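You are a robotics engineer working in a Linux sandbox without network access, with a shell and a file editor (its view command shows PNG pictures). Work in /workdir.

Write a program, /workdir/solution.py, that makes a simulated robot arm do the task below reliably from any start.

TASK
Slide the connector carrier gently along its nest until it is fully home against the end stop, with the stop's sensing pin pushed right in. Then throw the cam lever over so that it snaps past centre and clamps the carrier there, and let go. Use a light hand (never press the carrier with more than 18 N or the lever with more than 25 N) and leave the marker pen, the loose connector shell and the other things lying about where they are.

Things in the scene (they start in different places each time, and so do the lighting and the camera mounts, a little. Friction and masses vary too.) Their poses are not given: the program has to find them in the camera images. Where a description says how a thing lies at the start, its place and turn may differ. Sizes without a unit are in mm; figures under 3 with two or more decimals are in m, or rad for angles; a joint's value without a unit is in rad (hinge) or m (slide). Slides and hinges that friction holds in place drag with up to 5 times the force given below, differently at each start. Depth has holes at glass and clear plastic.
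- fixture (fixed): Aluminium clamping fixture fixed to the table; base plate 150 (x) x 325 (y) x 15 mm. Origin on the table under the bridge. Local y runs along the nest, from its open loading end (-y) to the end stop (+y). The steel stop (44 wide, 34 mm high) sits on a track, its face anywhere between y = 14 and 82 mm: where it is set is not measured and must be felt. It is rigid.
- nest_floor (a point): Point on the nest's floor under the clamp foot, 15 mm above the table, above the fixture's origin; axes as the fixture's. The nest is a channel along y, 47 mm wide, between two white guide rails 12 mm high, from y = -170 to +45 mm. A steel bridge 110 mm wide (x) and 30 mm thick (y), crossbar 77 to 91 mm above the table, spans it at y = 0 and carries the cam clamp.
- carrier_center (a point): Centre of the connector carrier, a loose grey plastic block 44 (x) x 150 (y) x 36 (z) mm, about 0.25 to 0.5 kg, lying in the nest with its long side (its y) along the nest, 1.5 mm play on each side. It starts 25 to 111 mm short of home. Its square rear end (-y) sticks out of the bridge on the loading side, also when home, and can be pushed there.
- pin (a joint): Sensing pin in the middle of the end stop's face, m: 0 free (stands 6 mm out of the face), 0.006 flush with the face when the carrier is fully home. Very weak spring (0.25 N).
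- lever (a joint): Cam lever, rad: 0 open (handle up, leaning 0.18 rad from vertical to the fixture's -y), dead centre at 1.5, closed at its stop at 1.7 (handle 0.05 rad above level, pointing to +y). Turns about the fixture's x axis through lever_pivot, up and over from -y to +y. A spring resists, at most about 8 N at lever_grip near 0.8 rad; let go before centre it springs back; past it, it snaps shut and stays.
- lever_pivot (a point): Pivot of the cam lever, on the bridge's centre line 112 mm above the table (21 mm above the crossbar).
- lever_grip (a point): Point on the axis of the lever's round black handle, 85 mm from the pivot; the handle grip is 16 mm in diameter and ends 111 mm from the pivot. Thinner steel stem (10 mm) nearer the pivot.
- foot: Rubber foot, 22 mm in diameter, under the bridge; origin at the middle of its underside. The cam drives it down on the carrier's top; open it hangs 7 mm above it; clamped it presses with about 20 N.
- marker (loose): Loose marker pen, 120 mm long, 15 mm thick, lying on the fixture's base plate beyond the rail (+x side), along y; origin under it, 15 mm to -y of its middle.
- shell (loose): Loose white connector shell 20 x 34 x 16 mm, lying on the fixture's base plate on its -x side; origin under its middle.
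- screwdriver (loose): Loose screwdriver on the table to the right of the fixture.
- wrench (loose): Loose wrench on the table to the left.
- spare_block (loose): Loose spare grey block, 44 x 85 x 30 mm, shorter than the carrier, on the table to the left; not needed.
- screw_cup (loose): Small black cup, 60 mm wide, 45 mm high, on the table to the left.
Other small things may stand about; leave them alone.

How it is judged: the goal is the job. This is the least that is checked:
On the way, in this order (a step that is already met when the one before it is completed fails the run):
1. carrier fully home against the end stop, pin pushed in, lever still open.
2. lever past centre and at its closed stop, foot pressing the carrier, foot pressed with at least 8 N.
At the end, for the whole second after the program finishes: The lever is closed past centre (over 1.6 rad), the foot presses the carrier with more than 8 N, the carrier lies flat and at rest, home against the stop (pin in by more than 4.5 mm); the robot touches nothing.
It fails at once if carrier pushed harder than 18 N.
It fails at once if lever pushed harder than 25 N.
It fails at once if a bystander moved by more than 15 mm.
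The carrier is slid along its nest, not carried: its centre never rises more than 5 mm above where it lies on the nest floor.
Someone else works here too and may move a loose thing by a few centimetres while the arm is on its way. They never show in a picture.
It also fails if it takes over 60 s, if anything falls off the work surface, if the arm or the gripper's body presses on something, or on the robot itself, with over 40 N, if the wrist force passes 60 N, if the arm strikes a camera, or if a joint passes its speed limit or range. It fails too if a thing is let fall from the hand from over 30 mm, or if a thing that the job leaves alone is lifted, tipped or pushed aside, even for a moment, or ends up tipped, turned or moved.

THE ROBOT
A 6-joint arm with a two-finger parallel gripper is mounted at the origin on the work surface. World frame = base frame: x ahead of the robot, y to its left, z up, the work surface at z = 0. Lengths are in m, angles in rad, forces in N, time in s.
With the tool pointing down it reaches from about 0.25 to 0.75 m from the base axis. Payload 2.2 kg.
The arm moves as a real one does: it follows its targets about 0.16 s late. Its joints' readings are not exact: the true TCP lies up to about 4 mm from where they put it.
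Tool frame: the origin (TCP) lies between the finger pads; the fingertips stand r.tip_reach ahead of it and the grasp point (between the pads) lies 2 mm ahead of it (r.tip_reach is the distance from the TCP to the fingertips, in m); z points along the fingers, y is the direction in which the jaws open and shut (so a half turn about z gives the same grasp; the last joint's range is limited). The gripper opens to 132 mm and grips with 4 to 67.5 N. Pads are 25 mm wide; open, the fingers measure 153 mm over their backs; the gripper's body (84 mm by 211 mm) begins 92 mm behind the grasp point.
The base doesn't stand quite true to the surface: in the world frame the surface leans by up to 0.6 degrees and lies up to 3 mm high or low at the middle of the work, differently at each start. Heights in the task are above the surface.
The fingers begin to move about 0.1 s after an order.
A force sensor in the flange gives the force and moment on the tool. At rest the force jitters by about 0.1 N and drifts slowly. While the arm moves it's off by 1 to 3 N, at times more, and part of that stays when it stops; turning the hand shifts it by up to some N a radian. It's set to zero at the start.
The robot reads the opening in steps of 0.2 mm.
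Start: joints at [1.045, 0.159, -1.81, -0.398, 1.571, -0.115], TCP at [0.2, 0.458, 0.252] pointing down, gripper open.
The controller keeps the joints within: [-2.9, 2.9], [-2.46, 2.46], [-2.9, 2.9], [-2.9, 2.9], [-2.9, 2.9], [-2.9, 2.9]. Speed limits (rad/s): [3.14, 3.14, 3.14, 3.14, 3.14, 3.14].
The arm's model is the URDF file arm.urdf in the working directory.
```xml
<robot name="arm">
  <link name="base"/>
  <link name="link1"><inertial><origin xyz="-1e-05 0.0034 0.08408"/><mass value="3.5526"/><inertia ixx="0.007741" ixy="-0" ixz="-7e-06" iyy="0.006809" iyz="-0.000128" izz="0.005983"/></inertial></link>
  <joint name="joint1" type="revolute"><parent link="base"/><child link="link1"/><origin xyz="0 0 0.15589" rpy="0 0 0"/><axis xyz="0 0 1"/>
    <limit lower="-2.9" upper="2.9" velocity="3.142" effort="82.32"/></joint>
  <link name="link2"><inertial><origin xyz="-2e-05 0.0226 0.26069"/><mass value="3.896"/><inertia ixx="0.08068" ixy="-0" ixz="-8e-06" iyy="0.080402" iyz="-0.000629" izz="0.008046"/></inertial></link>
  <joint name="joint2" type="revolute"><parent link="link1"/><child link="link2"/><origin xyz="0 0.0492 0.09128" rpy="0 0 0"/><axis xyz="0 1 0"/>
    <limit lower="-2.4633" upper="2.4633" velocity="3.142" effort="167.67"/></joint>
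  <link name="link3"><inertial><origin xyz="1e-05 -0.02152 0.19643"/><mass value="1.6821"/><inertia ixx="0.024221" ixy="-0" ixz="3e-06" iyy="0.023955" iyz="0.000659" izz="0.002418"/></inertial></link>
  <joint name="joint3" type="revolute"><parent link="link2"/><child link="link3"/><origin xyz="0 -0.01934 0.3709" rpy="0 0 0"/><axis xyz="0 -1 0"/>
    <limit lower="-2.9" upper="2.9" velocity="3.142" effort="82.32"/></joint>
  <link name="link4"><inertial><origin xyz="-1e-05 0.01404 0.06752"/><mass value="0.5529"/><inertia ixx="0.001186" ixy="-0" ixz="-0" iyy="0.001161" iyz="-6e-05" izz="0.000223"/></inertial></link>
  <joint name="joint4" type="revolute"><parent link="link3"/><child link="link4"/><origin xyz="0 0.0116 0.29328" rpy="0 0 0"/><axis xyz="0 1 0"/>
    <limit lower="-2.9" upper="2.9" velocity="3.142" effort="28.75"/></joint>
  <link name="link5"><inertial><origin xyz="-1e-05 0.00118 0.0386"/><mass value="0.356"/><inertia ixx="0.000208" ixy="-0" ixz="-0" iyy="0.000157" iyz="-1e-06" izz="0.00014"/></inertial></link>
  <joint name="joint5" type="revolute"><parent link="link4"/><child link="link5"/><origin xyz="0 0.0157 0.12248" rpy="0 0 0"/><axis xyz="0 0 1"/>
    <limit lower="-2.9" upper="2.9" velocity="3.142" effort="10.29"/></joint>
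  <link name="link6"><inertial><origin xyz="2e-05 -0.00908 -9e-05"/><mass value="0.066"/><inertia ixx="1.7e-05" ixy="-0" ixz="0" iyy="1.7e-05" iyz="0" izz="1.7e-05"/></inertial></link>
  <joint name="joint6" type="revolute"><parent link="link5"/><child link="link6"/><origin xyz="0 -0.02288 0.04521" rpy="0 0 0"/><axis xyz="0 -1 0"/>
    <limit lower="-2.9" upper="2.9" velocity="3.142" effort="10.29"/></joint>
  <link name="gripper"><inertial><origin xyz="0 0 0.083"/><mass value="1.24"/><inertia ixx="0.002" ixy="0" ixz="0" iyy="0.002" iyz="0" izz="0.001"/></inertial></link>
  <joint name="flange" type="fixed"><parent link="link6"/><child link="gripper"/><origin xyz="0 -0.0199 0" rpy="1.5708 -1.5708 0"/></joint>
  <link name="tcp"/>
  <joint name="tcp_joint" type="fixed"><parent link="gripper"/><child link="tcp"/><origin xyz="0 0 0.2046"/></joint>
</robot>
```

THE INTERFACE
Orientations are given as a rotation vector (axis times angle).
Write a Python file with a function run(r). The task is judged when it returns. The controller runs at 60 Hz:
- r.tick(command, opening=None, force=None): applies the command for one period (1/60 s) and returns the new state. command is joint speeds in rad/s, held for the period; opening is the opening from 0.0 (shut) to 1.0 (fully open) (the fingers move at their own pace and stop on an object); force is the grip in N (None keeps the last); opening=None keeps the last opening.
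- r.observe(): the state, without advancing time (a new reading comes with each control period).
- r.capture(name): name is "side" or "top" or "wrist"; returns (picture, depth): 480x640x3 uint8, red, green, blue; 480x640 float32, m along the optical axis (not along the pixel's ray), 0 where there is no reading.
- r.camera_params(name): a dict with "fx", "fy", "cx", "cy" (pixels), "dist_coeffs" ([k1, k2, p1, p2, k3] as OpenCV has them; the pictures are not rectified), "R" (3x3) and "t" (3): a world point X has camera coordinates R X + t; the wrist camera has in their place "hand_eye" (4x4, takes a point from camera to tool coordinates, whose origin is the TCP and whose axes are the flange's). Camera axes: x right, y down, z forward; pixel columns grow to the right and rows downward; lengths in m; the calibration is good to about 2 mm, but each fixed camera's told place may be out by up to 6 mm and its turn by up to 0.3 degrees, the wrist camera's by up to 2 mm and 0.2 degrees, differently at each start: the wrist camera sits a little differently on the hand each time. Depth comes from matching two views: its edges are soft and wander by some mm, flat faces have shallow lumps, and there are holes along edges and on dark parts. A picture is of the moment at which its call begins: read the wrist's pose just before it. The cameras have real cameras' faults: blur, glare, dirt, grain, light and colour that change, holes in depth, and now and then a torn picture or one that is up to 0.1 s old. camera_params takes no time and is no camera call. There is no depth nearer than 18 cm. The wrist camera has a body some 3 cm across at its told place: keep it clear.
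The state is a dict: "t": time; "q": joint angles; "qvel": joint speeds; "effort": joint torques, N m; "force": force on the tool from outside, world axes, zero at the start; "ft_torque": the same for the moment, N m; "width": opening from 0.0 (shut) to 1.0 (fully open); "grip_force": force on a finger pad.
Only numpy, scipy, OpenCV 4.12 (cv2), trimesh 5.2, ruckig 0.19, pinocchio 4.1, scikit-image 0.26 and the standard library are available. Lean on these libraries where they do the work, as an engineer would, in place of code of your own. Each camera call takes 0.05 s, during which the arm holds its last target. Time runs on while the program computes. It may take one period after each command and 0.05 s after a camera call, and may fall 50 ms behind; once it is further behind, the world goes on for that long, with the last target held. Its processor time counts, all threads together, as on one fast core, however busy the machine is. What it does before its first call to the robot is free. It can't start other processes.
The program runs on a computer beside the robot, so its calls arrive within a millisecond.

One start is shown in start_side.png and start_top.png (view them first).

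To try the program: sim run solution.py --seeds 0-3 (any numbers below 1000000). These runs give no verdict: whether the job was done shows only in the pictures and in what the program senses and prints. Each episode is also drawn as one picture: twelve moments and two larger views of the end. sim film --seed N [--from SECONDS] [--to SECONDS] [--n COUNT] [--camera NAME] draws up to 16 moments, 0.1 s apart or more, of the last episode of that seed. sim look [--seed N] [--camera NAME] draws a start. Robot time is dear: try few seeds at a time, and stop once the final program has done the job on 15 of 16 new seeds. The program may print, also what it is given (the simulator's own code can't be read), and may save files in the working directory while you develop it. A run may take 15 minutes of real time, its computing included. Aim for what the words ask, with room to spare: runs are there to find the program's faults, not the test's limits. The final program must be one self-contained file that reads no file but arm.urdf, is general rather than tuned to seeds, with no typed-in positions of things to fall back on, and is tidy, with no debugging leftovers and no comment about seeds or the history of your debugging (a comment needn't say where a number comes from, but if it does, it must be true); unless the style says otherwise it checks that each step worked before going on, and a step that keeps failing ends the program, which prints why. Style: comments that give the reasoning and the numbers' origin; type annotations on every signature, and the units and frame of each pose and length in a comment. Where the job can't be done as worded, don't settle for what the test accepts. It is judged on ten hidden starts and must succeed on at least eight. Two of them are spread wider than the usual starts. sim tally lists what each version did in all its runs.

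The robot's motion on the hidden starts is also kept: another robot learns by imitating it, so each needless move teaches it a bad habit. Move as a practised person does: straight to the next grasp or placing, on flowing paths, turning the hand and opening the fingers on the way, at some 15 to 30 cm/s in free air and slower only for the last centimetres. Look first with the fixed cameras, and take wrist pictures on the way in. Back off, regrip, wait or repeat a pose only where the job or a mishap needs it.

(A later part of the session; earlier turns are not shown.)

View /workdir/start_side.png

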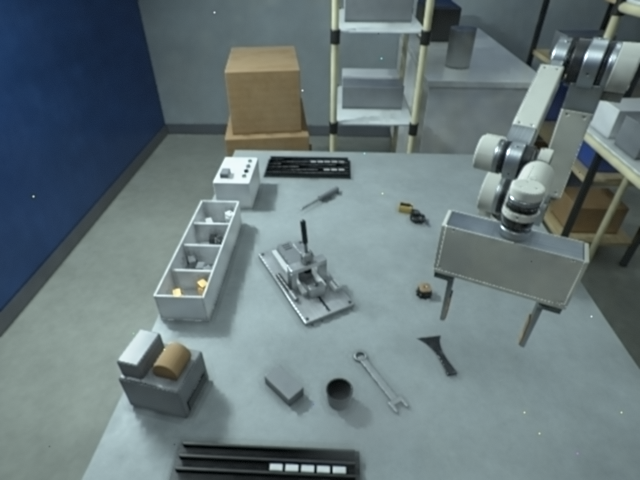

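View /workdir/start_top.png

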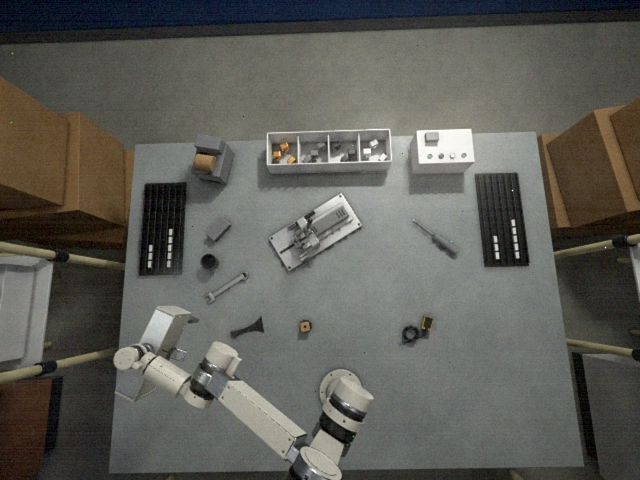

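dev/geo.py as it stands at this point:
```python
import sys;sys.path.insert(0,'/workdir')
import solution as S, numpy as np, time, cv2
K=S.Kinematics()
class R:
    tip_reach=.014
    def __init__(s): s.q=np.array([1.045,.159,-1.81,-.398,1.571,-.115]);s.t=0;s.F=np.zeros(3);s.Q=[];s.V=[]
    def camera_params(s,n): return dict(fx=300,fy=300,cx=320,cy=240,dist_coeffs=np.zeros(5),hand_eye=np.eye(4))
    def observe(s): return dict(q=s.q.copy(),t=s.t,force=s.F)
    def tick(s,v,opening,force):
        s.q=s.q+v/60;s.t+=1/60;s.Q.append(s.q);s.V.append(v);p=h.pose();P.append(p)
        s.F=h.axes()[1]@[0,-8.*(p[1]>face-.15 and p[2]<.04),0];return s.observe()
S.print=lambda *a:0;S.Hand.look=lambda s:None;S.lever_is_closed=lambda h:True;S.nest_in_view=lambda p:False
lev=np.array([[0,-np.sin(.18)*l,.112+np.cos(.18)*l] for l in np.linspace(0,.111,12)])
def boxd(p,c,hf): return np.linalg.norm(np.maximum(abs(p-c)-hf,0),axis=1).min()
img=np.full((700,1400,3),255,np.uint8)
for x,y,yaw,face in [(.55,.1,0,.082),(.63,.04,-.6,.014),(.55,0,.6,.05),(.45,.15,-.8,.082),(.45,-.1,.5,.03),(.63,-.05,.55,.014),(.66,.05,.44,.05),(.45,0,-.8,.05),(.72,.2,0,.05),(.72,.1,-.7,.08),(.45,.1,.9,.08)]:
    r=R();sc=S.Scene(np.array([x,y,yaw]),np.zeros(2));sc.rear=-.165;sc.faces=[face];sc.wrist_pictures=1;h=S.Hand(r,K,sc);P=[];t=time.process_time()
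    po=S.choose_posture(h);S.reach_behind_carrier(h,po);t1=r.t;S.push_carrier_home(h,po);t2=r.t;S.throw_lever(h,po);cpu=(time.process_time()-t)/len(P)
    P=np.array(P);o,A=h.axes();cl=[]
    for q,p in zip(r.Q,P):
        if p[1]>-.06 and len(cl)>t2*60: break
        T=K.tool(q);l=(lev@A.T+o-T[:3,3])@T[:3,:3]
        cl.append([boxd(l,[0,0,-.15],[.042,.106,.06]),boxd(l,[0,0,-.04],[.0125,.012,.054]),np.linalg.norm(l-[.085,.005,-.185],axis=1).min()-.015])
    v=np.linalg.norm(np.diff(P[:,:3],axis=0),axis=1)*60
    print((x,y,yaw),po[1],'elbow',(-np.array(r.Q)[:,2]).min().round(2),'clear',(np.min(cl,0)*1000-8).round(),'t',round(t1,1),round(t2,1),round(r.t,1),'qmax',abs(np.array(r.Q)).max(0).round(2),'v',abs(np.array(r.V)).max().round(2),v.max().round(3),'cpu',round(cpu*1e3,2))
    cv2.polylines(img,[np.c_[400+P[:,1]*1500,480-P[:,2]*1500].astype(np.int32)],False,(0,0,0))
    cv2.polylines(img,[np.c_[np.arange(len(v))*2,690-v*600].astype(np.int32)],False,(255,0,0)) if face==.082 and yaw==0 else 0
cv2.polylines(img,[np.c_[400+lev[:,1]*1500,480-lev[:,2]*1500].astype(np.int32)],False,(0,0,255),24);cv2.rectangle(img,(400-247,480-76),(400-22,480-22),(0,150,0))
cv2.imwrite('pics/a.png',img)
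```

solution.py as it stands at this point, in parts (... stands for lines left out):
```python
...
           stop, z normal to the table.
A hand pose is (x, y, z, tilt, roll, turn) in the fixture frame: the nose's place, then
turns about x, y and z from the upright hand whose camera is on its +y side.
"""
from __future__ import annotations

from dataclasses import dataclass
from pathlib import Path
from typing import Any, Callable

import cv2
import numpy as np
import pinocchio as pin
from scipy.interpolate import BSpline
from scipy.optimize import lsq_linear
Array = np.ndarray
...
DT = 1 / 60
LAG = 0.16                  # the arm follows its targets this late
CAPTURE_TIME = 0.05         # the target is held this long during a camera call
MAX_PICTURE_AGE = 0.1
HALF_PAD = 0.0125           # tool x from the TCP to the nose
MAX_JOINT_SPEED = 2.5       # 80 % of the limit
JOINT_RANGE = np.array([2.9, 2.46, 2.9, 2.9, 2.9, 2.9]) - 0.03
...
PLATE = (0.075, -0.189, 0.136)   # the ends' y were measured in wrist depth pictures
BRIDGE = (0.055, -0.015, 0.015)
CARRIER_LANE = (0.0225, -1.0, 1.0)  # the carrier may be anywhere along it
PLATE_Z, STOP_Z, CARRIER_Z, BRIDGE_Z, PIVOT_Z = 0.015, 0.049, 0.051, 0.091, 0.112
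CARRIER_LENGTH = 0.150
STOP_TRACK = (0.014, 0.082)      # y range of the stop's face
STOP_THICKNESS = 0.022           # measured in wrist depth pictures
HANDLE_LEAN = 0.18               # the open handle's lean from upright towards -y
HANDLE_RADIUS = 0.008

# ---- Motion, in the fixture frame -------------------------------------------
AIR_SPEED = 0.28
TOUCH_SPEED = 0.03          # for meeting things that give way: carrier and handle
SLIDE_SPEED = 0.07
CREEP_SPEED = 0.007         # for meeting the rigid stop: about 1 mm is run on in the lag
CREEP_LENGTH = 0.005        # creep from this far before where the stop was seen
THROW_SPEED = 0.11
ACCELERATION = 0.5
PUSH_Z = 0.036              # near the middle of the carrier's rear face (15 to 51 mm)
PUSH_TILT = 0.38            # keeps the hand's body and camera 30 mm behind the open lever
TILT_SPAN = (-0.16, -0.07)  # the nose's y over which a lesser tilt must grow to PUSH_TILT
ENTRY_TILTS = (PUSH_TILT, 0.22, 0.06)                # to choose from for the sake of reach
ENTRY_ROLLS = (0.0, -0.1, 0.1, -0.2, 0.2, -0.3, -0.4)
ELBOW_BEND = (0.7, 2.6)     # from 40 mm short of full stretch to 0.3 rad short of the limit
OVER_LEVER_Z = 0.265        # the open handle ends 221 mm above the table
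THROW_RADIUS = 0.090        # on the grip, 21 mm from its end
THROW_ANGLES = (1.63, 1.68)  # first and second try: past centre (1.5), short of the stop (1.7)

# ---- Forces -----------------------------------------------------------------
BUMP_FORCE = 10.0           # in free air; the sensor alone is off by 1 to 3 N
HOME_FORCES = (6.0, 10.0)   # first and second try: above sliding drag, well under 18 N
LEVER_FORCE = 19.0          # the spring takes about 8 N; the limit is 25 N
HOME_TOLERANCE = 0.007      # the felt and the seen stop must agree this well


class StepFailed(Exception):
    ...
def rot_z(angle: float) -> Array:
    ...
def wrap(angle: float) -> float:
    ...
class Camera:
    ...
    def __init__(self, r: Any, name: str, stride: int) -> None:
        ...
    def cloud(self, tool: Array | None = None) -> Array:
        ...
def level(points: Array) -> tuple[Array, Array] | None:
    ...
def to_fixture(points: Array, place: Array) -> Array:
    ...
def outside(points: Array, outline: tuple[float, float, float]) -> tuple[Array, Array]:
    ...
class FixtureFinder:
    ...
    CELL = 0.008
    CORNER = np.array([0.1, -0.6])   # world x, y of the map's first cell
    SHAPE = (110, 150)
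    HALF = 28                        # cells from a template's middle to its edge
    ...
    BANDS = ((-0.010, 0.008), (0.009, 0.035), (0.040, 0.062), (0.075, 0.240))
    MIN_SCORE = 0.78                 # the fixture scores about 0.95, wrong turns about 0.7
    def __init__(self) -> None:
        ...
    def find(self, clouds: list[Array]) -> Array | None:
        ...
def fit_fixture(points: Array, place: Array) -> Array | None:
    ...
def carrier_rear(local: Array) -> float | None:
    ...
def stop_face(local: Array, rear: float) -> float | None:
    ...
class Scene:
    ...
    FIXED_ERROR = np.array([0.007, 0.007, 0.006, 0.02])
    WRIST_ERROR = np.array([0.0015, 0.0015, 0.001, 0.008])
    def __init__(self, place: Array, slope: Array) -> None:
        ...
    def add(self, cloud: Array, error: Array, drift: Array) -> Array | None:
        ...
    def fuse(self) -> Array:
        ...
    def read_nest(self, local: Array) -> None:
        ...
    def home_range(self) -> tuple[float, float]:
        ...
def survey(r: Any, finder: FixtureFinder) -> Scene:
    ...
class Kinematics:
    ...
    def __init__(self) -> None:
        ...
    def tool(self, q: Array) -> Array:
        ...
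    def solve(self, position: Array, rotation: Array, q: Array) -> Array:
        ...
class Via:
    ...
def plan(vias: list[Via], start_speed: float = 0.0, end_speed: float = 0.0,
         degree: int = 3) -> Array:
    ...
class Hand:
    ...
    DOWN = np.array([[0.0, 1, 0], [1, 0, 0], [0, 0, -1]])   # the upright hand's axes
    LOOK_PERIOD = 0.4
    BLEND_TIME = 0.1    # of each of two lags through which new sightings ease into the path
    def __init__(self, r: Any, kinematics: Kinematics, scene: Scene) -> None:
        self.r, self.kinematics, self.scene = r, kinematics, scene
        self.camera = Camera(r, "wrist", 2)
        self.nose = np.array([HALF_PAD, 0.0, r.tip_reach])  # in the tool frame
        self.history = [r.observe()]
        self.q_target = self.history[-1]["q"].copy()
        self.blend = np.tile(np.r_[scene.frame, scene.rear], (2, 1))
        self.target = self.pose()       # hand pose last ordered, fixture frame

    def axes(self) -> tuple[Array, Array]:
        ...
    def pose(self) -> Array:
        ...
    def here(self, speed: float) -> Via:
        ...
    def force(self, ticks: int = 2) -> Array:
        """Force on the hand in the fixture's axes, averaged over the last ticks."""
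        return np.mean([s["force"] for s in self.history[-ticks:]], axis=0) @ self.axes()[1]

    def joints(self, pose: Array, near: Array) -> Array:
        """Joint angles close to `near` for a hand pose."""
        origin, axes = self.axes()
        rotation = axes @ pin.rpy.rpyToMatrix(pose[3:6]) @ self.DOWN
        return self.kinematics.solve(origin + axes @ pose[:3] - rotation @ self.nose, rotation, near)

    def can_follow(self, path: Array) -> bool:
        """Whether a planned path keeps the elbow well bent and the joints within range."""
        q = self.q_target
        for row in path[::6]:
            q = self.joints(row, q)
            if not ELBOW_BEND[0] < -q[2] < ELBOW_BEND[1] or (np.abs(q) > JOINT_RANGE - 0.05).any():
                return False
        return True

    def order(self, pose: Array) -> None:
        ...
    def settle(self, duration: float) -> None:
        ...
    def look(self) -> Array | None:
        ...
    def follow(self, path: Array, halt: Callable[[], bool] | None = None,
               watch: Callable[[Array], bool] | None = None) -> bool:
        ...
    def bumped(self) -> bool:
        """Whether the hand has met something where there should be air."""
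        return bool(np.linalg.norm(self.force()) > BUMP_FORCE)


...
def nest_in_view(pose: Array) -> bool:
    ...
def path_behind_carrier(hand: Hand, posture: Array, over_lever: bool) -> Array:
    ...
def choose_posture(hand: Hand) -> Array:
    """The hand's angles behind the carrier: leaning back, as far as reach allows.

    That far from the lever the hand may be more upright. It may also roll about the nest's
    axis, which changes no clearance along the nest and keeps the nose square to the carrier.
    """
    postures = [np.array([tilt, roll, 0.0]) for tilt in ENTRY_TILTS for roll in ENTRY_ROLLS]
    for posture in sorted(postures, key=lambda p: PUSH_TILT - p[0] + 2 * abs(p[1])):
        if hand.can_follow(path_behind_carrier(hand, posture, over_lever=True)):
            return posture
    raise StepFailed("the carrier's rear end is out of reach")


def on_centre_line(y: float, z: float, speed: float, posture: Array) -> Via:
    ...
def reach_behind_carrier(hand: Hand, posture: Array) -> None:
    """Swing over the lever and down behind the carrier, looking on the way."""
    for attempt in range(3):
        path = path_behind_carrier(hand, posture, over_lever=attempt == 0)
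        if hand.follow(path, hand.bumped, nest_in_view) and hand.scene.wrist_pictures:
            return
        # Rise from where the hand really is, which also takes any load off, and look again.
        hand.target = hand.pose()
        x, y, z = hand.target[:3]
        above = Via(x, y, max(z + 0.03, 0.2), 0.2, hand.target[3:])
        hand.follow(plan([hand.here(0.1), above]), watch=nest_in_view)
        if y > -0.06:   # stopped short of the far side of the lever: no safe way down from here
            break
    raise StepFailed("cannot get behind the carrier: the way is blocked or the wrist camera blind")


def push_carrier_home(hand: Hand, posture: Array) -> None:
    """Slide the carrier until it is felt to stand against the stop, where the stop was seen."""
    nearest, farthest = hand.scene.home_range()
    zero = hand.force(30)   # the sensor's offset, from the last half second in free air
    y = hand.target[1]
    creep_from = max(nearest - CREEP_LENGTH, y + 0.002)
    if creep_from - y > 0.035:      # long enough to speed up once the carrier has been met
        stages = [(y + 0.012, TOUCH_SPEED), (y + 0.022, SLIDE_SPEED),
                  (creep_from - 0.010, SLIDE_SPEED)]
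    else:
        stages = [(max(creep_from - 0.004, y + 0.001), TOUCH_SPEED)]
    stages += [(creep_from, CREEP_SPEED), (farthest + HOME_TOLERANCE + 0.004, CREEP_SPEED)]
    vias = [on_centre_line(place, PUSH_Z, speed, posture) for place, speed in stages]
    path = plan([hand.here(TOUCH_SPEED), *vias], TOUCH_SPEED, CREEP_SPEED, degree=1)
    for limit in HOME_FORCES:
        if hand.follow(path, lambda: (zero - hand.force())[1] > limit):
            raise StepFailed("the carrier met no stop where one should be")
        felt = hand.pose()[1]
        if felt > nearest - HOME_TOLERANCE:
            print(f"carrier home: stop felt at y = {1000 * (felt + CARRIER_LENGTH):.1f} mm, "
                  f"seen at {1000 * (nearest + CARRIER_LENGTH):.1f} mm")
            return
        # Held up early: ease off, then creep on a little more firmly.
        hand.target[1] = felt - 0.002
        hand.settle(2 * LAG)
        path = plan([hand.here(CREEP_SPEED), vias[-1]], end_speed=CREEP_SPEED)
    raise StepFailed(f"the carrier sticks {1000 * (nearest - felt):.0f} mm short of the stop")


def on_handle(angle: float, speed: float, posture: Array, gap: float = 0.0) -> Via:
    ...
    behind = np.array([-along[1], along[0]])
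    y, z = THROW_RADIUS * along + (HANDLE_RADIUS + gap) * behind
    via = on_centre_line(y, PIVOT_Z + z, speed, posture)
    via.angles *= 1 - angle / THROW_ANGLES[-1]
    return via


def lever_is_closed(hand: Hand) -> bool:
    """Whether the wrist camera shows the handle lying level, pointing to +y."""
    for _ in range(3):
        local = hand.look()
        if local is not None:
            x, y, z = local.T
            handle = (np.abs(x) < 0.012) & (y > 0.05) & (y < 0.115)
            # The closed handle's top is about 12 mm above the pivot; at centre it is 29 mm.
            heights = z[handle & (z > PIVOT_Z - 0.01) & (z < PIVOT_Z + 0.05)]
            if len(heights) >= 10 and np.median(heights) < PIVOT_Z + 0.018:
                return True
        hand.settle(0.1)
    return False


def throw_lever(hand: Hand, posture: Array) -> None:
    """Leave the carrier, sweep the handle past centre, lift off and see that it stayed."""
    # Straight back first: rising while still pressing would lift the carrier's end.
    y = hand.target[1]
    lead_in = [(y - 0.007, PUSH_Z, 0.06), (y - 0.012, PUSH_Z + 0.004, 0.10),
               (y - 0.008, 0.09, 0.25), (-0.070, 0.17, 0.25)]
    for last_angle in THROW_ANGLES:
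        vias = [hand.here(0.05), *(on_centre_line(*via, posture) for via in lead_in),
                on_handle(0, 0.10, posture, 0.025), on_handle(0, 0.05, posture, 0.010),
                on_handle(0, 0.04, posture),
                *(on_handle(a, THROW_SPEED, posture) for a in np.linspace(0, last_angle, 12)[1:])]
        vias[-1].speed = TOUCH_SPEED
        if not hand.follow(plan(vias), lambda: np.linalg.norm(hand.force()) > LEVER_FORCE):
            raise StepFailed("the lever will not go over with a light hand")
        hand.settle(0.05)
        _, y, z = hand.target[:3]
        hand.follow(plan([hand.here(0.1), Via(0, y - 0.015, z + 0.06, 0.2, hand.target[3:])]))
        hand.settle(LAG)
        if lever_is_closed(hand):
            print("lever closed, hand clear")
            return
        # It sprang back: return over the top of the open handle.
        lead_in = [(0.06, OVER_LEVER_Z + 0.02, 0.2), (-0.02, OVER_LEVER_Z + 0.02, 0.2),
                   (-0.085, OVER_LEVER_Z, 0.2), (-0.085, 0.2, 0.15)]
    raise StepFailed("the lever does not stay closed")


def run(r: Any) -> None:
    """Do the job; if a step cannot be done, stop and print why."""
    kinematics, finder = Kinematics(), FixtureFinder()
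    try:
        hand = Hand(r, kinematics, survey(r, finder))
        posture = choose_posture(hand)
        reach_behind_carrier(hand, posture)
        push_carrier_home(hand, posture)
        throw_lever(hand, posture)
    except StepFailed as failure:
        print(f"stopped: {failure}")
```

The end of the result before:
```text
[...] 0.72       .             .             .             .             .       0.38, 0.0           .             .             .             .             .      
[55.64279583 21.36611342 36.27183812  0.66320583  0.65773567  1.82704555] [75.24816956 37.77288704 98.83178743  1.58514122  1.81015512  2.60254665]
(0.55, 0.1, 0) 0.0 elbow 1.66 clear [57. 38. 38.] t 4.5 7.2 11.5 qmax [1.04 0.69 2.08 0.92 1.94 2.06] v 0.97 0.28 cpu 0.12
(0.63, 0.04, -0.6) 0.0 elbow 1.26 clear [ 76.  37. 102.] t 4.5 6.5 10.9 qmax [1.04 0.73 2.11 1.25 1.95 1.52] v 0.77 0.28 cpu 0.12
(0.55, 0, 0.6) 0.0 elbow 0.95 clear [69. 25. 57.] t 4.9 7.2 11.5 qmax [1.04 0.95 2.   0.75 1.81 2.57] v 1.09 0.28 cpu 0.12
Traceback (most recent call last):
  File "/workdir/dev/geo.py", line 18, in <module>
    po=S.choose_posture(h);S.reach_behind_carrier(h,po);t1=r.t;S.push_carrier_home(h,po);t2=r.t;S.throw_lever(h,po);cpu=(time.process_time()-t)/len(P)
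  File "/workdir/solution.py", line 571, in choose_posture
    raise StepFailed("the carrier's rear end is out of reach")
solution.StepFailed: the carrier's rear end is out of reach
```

```bash
cd /workdir; python3 - <<'E'
s=open('solution.py').read()
def rep(a,b):
    global s
    assert s.count(a)==1,a
    s=s.replace(a,b)
rep("ELBOW_BEND = (0.7, 2.6)     # from 40 mm short of full stretch to 0.3 rad short of the limit\n",
"""# Elbow bends allowed: by choice from 40 mm short of full stretch to 0.3 rad short of the
# joint's limit, and at a pinch half those margins.
ELBOW_RANGES = ((0.7, 2.6), (0.5, 2.75))
""")
rep("can_follow(self, path: Array)","can_follow(self, path: Array, elbow: tuple[float, float])")
rep("keeps the elbow well bent and the joints within range","keeps the elbow's bend within `elbow`, and the joints in range")
rep("ELBOW_BEND[0] < -q[2] < ELBOW_BEND[1]","elbow[0] < -q[2] < elbow[1]")
rep('''    for posture in sorted(postures, key=lambda p: PUSH_TILT - p[0] + 2 * abs(p[1])):
        if hand.can_follow(path_behind_carrier(hand, posture, over_lever=True)):
''','''    postures.sort(key=lambda p: PUSH_TILT - p[0] + 2 * abs(p[1]))
    for elbow, posture in product(ELBOW_RANGES, postures):
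        if hand.can_follow(path_behind_carrier(hand, posture, over_lever=True), elbow):
''')
rep("from pathlib","from itertools import product\nfrom pathlib")
open('solution.py','w').write(s)
E
python3 dev/geo.py
cat > dev/log.py <<'E'
import sys,pickle,time,types,numpy as np
S=types.ModuleType('S');sys.modules['S']=S;exec(open('/workdir/solution.py').read(),S.__dict__)
def run(r):
    D=dict(L=[],I=[],M=[],A=[]);H=[]
    class W:
        tip_reach=r.tip_reach;observe=staticmethod(r.observe);camera_params=staticmethod(r.camera_params)
        def capture(s,n):
            st=r.observe();o=r.capture(n);D['I'].append((n,o[0],o[1],r.camera_params(n),st));return o
        def tick(s,v,**k): return r.tick(v,**k)
    oo=S.Hand.order
    def order(h,p):
        oo(h,p);H[:]=[h];D['L'].append(np.r_[h.history[-1]['t'],p,h.pose(),h.force(1)])
    S.Hand.order=order
    oa=S.Scene.add
    def add(sc,*a):
        o=oa(sc,*a);D['A'].append((r.observe()['t'],o is not None,sc.sightings[-1][0] if o is not None else None,sc.frame,None if o is None else S.carrier_rear(o)));return o
    S.Scene.add=add
    for n in('push_carrier_home','throw_lever','lever_is_closed'):
        def f(*a,o=getattr(S,n),n=n): D['M'].append((n,r.observe()['t']));return o(*a)
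        setattr(S,n,f)
    S.run(W())
    if H:
        h=H[0];D['faces']=h.scene.faces;D['frame']=h.scene.frame;D['H']=h.history
        name='%.0f_%.0f'%tuple(h.scene.frame[:2]*1000);print(name,'yaw',round(h.scene.frame[3],2))
        pickle.dump(D,open(f'/workdir/data/run_{name}.pkl','wb'))
E
cat > dev/plot.py <<'E'
import sys,pickle,numpy as np,cv2
rows=[]
for n in sys.argv[1:]:
    D=pickle.load(open(f'data/run_{n}.pkl','rb'));L=np.array(D['L']);t=L[:,0];print(n,D['M'],np.round(D['faces'],4))
    for a in D['A']: print('  ',round(a[0],2),a[1],None if a[2] is None else (a[2]*1000).round(1),(a[3]*1000).round(1),a[4] and round(a[4]*1000,1))
    I=np.full((420,1800,3),255,np.uint8)
    for g in range(-5,16,5): cv2.line(I,(0,300-g*18),(1300,300-g*18),(200,200,200));cv2.putText(I,str(g),(0,300-g*18),0,.4,(0,0,0))
    for g in range(14): cv2.line(I,(g*100,0),(g*100,420),(230,230,230));cv2.putText(I,str(g),(g*100,415),0,.4,(0,0,0))
    pl=lambda x,y,c:cv2.polylines(I,[np.c_[x,y].astype(np.int32)],False,c)
    for k,c in zip((13,14,15),((0,0,255),(0,160,0),(255,0,0))): pl(t*100,300-L[:,k]*18*(1,-1,1)[k-13],c)
    pl(t[1:]*100,300-np.linalg.norm(np.diff(L[:,7:10],axis=0),axis=1)/np.diff(t)*900,(0,0,0))
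    pl(1620+L[:,2]*1400,410-L[:,3]*1400,(180,180,180));pl(1620+L[:,8]*1400,410-L[:,9]*1400,(0,0,0));rows.append(I)
cv2.imwrite('pics/a.png',np.vstack(rows))
E
sim run dev/log.py --seeds 0
```

```text
(0.55, 0.1, 0) 0.0 elbow 1.66 clear [57. 38. 38.] t 4.5 7.2 11.5 qmax [1.04 0.69 2.08 0.92 1.94 2.06] v 0.97 0.28 cpu 0.11
(0.63, 0.04, -0.6) 0.0 elbow 1.26 clear [ 76.  37. 102.] t 4.5 6.5 10.9 qmax [1.04 0.73 2.11 1.25 1.95 1.52] v 0.77 0.28 cpu 0.11
(0.55, 0, 0.6) 0.0 elbow 0.95 clear [69. 25. 57.] t 4.9 7.2 11.5 qmax [1.04 0.95 2.   0.75 1.81 2.57] v 1.09 0.28 cpu 0.12
(0.45, 0.15, -0.8) 0.1 elbow 1.81 clear [56. 38. 41.] t 3.8 6.5 10.9 qmax [1.04 0.69 2.74 1.96 1.93 1.05] v 1.46 0.28 cpu 0.2
(0.45, -0.1, 0.5) 0.0 elbow 1.08 clear [74. 21. 87.] t 5.0 7.0 11.4 qmax [1.04 0.87 2.28 0.85 1.79 2.73] v 1.21 0.28 cpu 0.12
(0.63, -0.05, 0.55) -0.1 elbow 0.78 clear [73. 26. 55.] t 5.2 7.2 11.6 qmax [1.04 1.08 1.97 0.64 1.88 2.54] v 1.0 0.28 cpu 0.15
(0.66, 0.05, 0.44) 0.0 elbow 0.74 clear [66. 38. 46.] t 5.0 7.2 11.6 qmax [1.04 1.08 1.89 0.55 1.88 2.29] v 0.92 0.28 cpu 0.13
(0.45, 0, -0.8) 0.2 elbow 1.81 clear [71. 38. 78.] t 4.3 6.6 10.9 qmax [1.04 0.48 2.56 1.27 1.99 1.69] v 1.12 0.28 cpu 0.14
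(0.72, 0.2, 0) 0.0 elbow 0.66 clear [71. 38. 67.] t 4.6 6.8 11.2 qmax [1.04 1.   1.89 0.58 1.95 1.81] v 0.8 0.28 cpu 0.11
(0.72, 0.1, -0.7) 0.0 elbow 0.6 clear [58. 38. 39.] t 4.5 7.2 11.5 qmax [1.04 1.05 1.98 1.28 1.93 1.21] v 0.67 0.28 cpu 0.11
(0.45, 0.1, 0.9) 0.0 elbow 1.12 clear [58. 28. 39.] t 4.4 7.0 11.4 qmax [1.04 0.86 2.28 0.85 1.81 2.71] v 1.4 0.28 cpu 0.11
seed 0: ran (13.88 s, 0.15 s of it while the program computed)
  peaks (forces smoothed over 0.04 s; joint_speed as a share of its limit): {'wrist_N': 9.6, 'joint_speed': 0.33}
  printed:
    carrier home: stop felt at y = 78.4 mm, seen at 74.1 mm
    lever closed, hand clear
    538_110 yaw 0.19
seed 0 drawn, picture: /workdir/pics/film_9_0.png
1 run
```

```bash
cd /workdir; python3 dev/plot.py 538_110; python3 -c "
import pickle,numpy as np
np.set_printoptions(suppress=True,linewidth=150)
D=pickle.load(open('data/run_538_110.pkl','rb'));L=np.array(D['L']);t=D['M'][1][1]
k=(L[:,0]>t-.7)&(L[:,0]<t+.7)
print(np.c_[L[k,0],L[k][:,[2,8,3,9]]*1000,L[k,13:]][::2].round(2))"
```

View /workdir/pics/a.png

View /workdir/pics/film_9_0.png

```text
538_110 [('push_carrier_home', 4.7167), ('throw_lever', 8.2), ('lever_is_closed', 12.5333)] [0.0733 0.0741 0.0745]
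   0.25 True [546.  110.2   2.3 170.5] [546.  110.2   2.3 170.5] -159.0
   0.25 True [537.7 110.9  -1.1 178.7] [541.8 110.6   0.6 174.6] None
   2.48 True [542.1 106.5   1.2 197.1] [542.  106.9   1.2 192. ] None
   2.88 True [540.7 104.6  -0.  198.8] [541.2 106.2   0.8 194.5] -161.6
   3.28 True [536.4 110.    2.9 191.2] [537.7 110.    2.1 190.1] -160.3
   3.68 True [536.7 109.8  -1.8 188.5] [537.4 110.    2.  189.6] -160.0
   12.58 True [538.  109.8   2.4 197.4] [537.6 109.9   2.1 191.1] None
[[  7.5  -73.81 -75.22  36.    36.76  -5.08  -1.18   2.45]
 [  7.53 -73.57 -74.99  36.    36.77  -4.87  -0.72   2.28]
 [  7.57 -73.34 -74.75  36.    36.76  -4.94  -0.73   2.44]
 [  7.6  -73.11 -74.52  36.    36.76  -4.93  -0.77   2.22]
 [  7.63 -72.87 -74.29  36.    36.76  -4.99  -0.67   2.29]
 [  7.67 -72.64 -74.05  36.    36.76  -4.89  -0.48   1.77]
 [  7.7  -72.41 -73.82  36.    36.77  -5.04  -0.59   2.19]
 [  7.73 -72.17 -73.59  36.    36.76  -4.88  -0.25   2.2 ]
 [  7.77 -71.94 -73.35  36.    36.76  -4.8   -0.53   2.12]
 [  7.8  -71.71 -73.12  36.    36.76  -4.68  -0.29   2.16]
 [  7.83 -71.47 -72.88  36.    36.76  -5.17  -0.58   2.59]
 [  7.87 -71.24 -72.65  36.    36.76  -4.9   -0.79   2.55]
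 [  7.9  -71.01 -72.42  36.    36.76  -5.04  -0.43   2.42]
 [  7.93 -70.77 -72.18  36.    36.76  -4.65  -0.54   2.17]
 [  7.97 -70.54 -71.95  36.    36.76  -5.4   -0.99   2.31]
 [  8.   -70.31 -71.77  36.    36.76  -5.4   -1.68   2.43]
 [  8.03 -70.07 -71.72  36.    36.77  -5.77  -3.03   2.12]
 [  8.07 -69.84 -71.69  36.    36.77  -5.64  -3.36   2.15]
 [  8.1  -69.61 -71.67  36.    36.77  -5.17  -3.6    2.21]
 [  8.13 -69.37 -71.63  36.    36.77  -5.5   -4.78   1.57]
 [  8.17 -69.14 -71.6   36.    36.79  -5.97  -5.39   1.96]
 [  8.2  -68.91 -71.56  36.    36.79  -5.89  -6.36   1.9 ]
 [  8.23 -68.96 -71.54  36.    36.81  -6.07  -6.96   2.16]
 [  8.27 -69.15 -71.53  36.    36.83  -6.37  -7.15   1.95]
 [  8.3  -69.6  -71.51  36.01  36.85  -6.14  -7.63   1.76]
 [  8.33 -70.43 -71.51  36.04  36.85  -6.39  -8.08   1.92]
 [  8.37 -71.69 -71.51  36.15  36.85  -6.41  -7.76   1.88]
 [  8.4  -73.3  -71.51  36.45  36.86  -6.52  -7.88   1.95]
 [  8.43 -75.   -71.51  37.12  36.86  -6.58  -7.82   2.08]
 [  8.47 -76.49 -71.52  38.34  36.86  -6.64  -7.62   2.21]
 [  8.5  -77.62 -71.52  40.16  36.85  -5.97  -6.98   2.04]
 [  8.53 -78.39 -71.5   42.58  36.84  -5.62  -6.28   1.66]
 [  8.57 -78.84 -71.55  45.61  37.01  -4.63  -5.84   0.76]
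 [  8.6  -79.08 -71.71  49.21  37.72  -3.18  -4.24  -0.31]
 [  8.63 -79.12 -71.9   53.37  39.02  -5.04  -2.22   0.14]
 [  8.67 -79.02 -72.02  58.08  40.89  -6.07  -0.36   0.78]
 [  8.7  -78.79 -72.34  63.3   43.53  -5.89   0.21   2.18]
 [  8.73 -78.45 -72.84  69.    46.96  -4.43   0.5    2.18]
 [  8.77 -78.02 -73.4   75.17  51.07  -4.61  -0.3    1.8 ]
 [  8.8  -77.51 -73.75  81.76  55.64  -4.79   0.25   1.79]
 [  8.83 -76.94 -73.85  88.75  60.58  -5.79   0.2    1.79]
 [  8.87 -76.33 -73.8   96.06  65.89  -6.07   0.64   1.12]]
```

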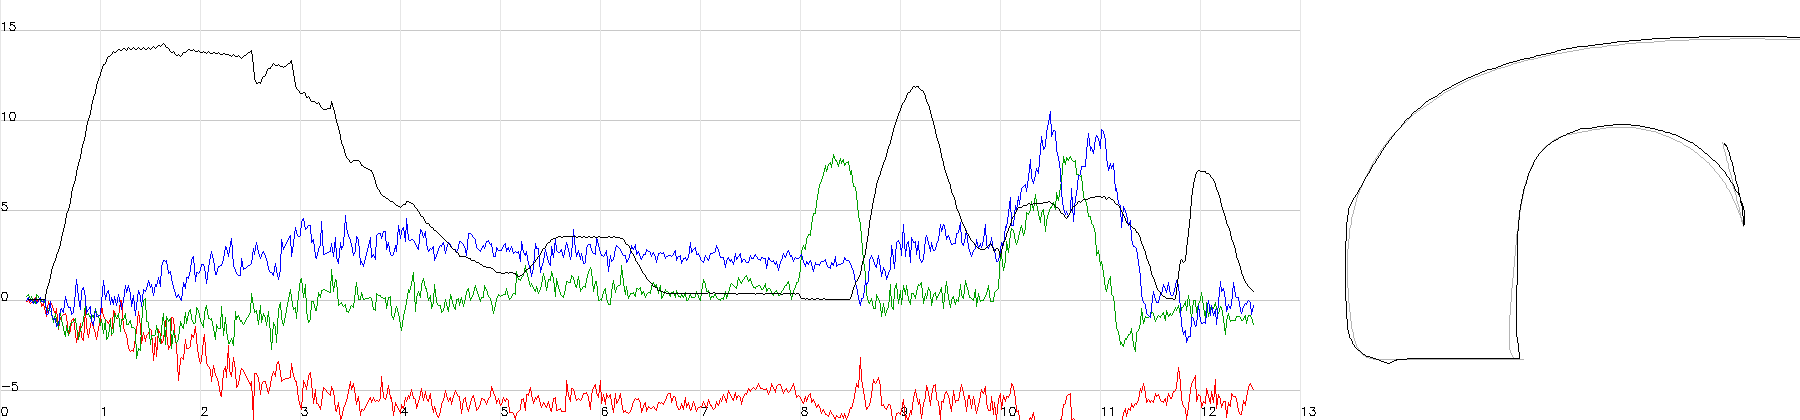

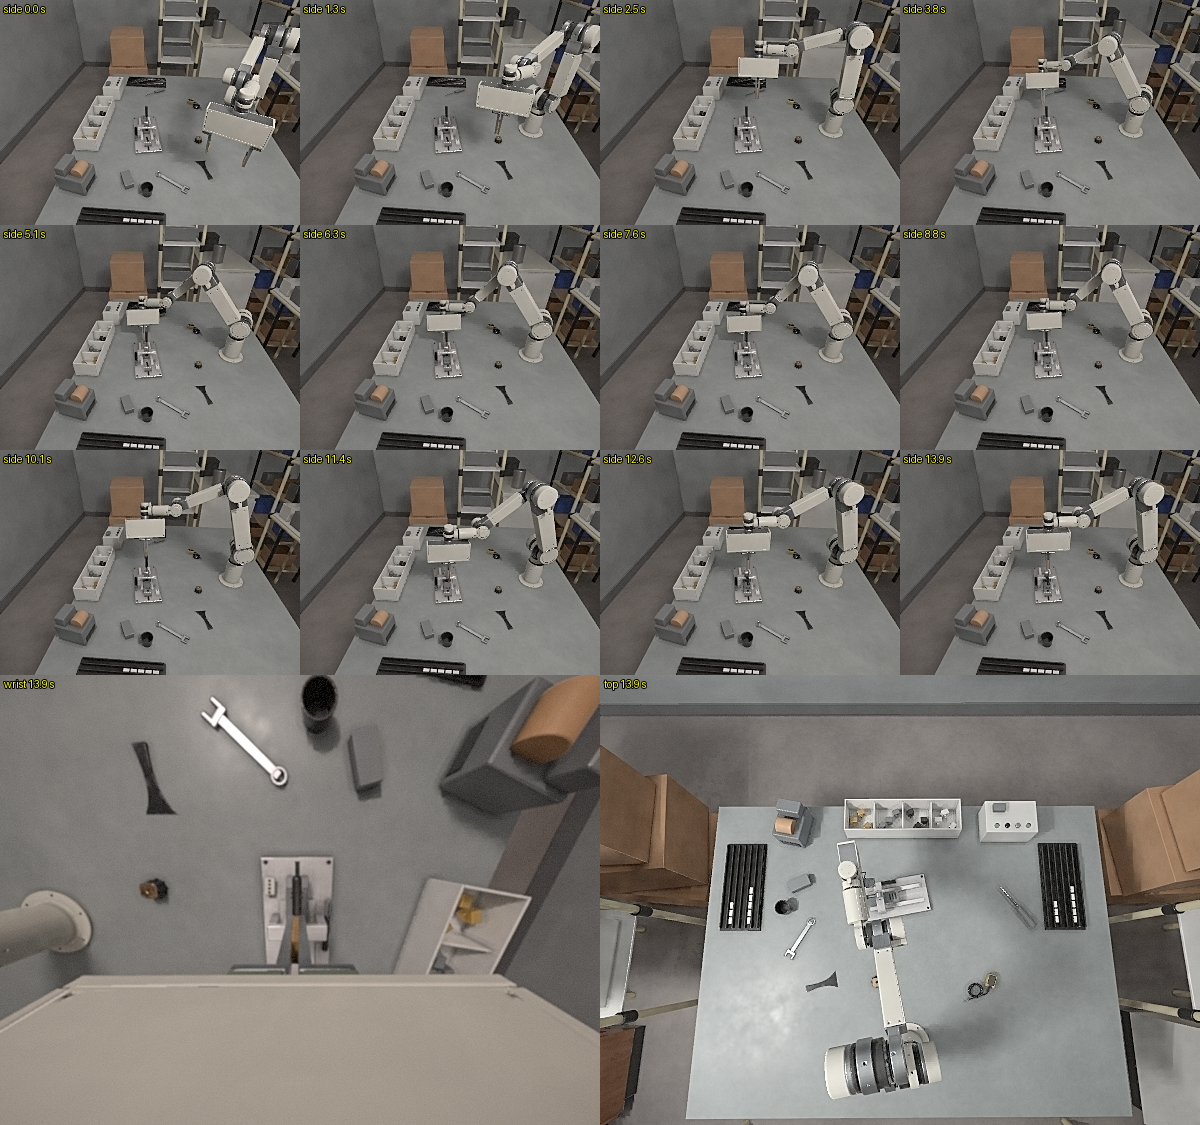

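```bash
cd /workdir; python3 - <<'E'
s=open('solution.py').read()
def rep(a,b):
    global s
    assert s.count(a)==1,a
    s=s.replace(a,b)
rep("BUMP_FORCE = 10.0           # in free air; the sensor alone is off by 1 to 3 N","BUMP_FORCE = 7.0            # sudden change in free air; motion alone makes 1 to 3 N")
rep("CREEP_SPEED = 0.007         # for meeting the rigid stop: about 1 mm is run on in the lag","CREEP_SPEED = 0.009         # for the rigid stop: the arm's measured 4 N/mm adds 6 N in the lag")
rep("        self.target = self.pose()  ","        self.force_offset = np.zeros(3)\n        self.target = self.pose()  ")
rep('''averaged over the last ticks."""
        return np.mean([s["force"] for s in self.history[-ticks:]], axis=0) @ self.axes()[1]
''','''averaged over the last ticks."""
        reading = np.mean([s["force"] for s in self.history[-ticks:]], axis=0)
        return reading @ self.axes()[1] - self.force_offset

    def tare(self) -> None:
        """Zero the force on the last half second, spent in free air: turning the hand shifts it."""
        self.force_offset = self.force_offset + self.force(30)
''')
rep("np.linalg.norm(self.force()) > BUMP","np.linalg.norm(self.force() - self.force(30)) > BUMP")
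rep("    zero = hand.force(30)   # the sensor's offset, from the last half second in free air\n","    hand.tare()\n")
rep("(zero - hand.force())[1] > limit","-hand.force()[1] > limit")
rep('''        felt = hand.pose()[1]
''','''        # The target has run on by the lag and the arm's give: take that back to ease off.
        felt = hand.target[1] = hand.pose()[1]
''')
rep('''        # Held up early: ease off, then creep on a little more firmly.
        hand.target[1] = felt - 0.002
''','''        # Held up early: let the load go, then creep on a little more firmly.
''')
rep('''[(y - 0.007, PUSH_Z, 0.06), (y - 0.012, PUSH_Z + 0.004, 0.10),
               (y - 0.008, 0.09, 0.25), (-0.070, 0.17, 0.25)]''','''[(y - 0.006, PUSH_Z, 0.06), (y - 0.013, PUSH_Z, 0.08),
               (y - 0.014, PUSH_Z + 0.015, 0.15), (y - 0.006, 0.10, 0.25), (-0.062, 0.18, 0.25)]''')
rep('''            raise StepFailed("the lever will not''','''            hand.target = hand.pose()
            hand.settle(LAG)
            raise StepFailed("the lever will not''')
open('solution.py','w').write(s)
g=open('dev/log.py').read()
g=g.replace("        h=H[0];","""        h=H[0]
        if PROBE:
            L=np.array(D['L']);tt=dict(D['M'])['throw_lever'];i=np.searchsorted(L[:,0],tt)-1;p=L[i,7:13];an=L[i,4:7]
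            k=i
            while -L[k,14]>3:k-=1
            y0=L[k,8];D['M'].append(('probe',r.observe()['t']))
            V=S.Via
            h.follow(S.plan([h.here(.2),V(0,0,.22,.25,an*.7),V(0,y0-.04,.2,.2,an),V(0,y0-.025,.05,.1,an),V(0,y0-.015,.036,.04,an),V(0,y0-.005,.036,.009,an)],end_speed=.009));h.tare()
            h.follow(S.plan([h.here(.009),V(0,y0+.004,.036,.009,an)],.009,.009),lambda:-h.force(1)[1]>3)
            print('PROBE rear moved mm',round(1000*(h.pose()[1]-y0),2));h.target[1]-=.008;h.settle(.2)
        """).replace("def run(r):","PROBE=True\ndef run(r):")
open('dev/log.py','w').write(g)
E
sim run dev/log.py --seeds 12;sim run dev/log.py --seeds 15;sim run dev/log.py --seeds 44; sim run dev/log.py --seeds 3
```

```text
seed 12: ran (16.81 s, 0.16 s of it while the program computed)
  peaks (forces smoothed over 0.04 s; joint_speed as a share of its limit): {'wrist_N': 11.96, 'joint_speed': 0.42}
  printed:
    carrier home: stop felt at y = 54.6 mm, seen at 53.4 mm
    lever closed, hand clear
    PROBE rear moved mm 0.03
    475_139 yaw 0.75
seed 12 drawn, picture: /workdir/pics/film_10_12.png
1 run
seed 15: ran (16.34 s, 0.14 s of it while the program computed)
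  peaks (forces smoothed over 0.04 s; joint_speed as a share of its limit): {'wrist_N': 9.98, 'joint_speed': 0.3}
  printed:
    carrier home: stop felt at y = 25.2 mm, seen at 23.0 mm
    lever closed, hand clear
    PROBE rear moved mm 0.1
    512_11 yaw -0.81
seed 15 drawn, picture: /workdir/pics/film_11_15.png
1 run
seed 44: ran (17.57 s, 0.14 s of it while the program computed)
  peaks (forces smoothed over 0.04 s; joint_speed as a share of its limit): {'wrist_N': 12.15, 'joint_speed': 0.31}
  printed:
    carrier home: stop felt at y = 73.1 mm, seen at 71.0 mm
    lever closed, hand clear
    PROBE rear moved mm -0.02
    622_49 yaw 0.42
seed 44 drawn, picture: /workdir/pics/film_12_44.png
1 run
seed 3: ran (17.17 s, 0.15 s of it while the program computed)
  peaks (forces smoothed over 0.04 s; joint_speed as a share of its limit): {'wrist_N': 9.64, 'joint_speed': 0.3}
  printed:
    carrier home: stop felt at y = 44.5 mm, seen at 41.6 mm
    lever closed, hand clear
    PROBE rear moved mm -0.14
    566_66 yaw -0.06
seed 3 drawn, picture: /workdir/pics/film_13_3.png
1 run
```

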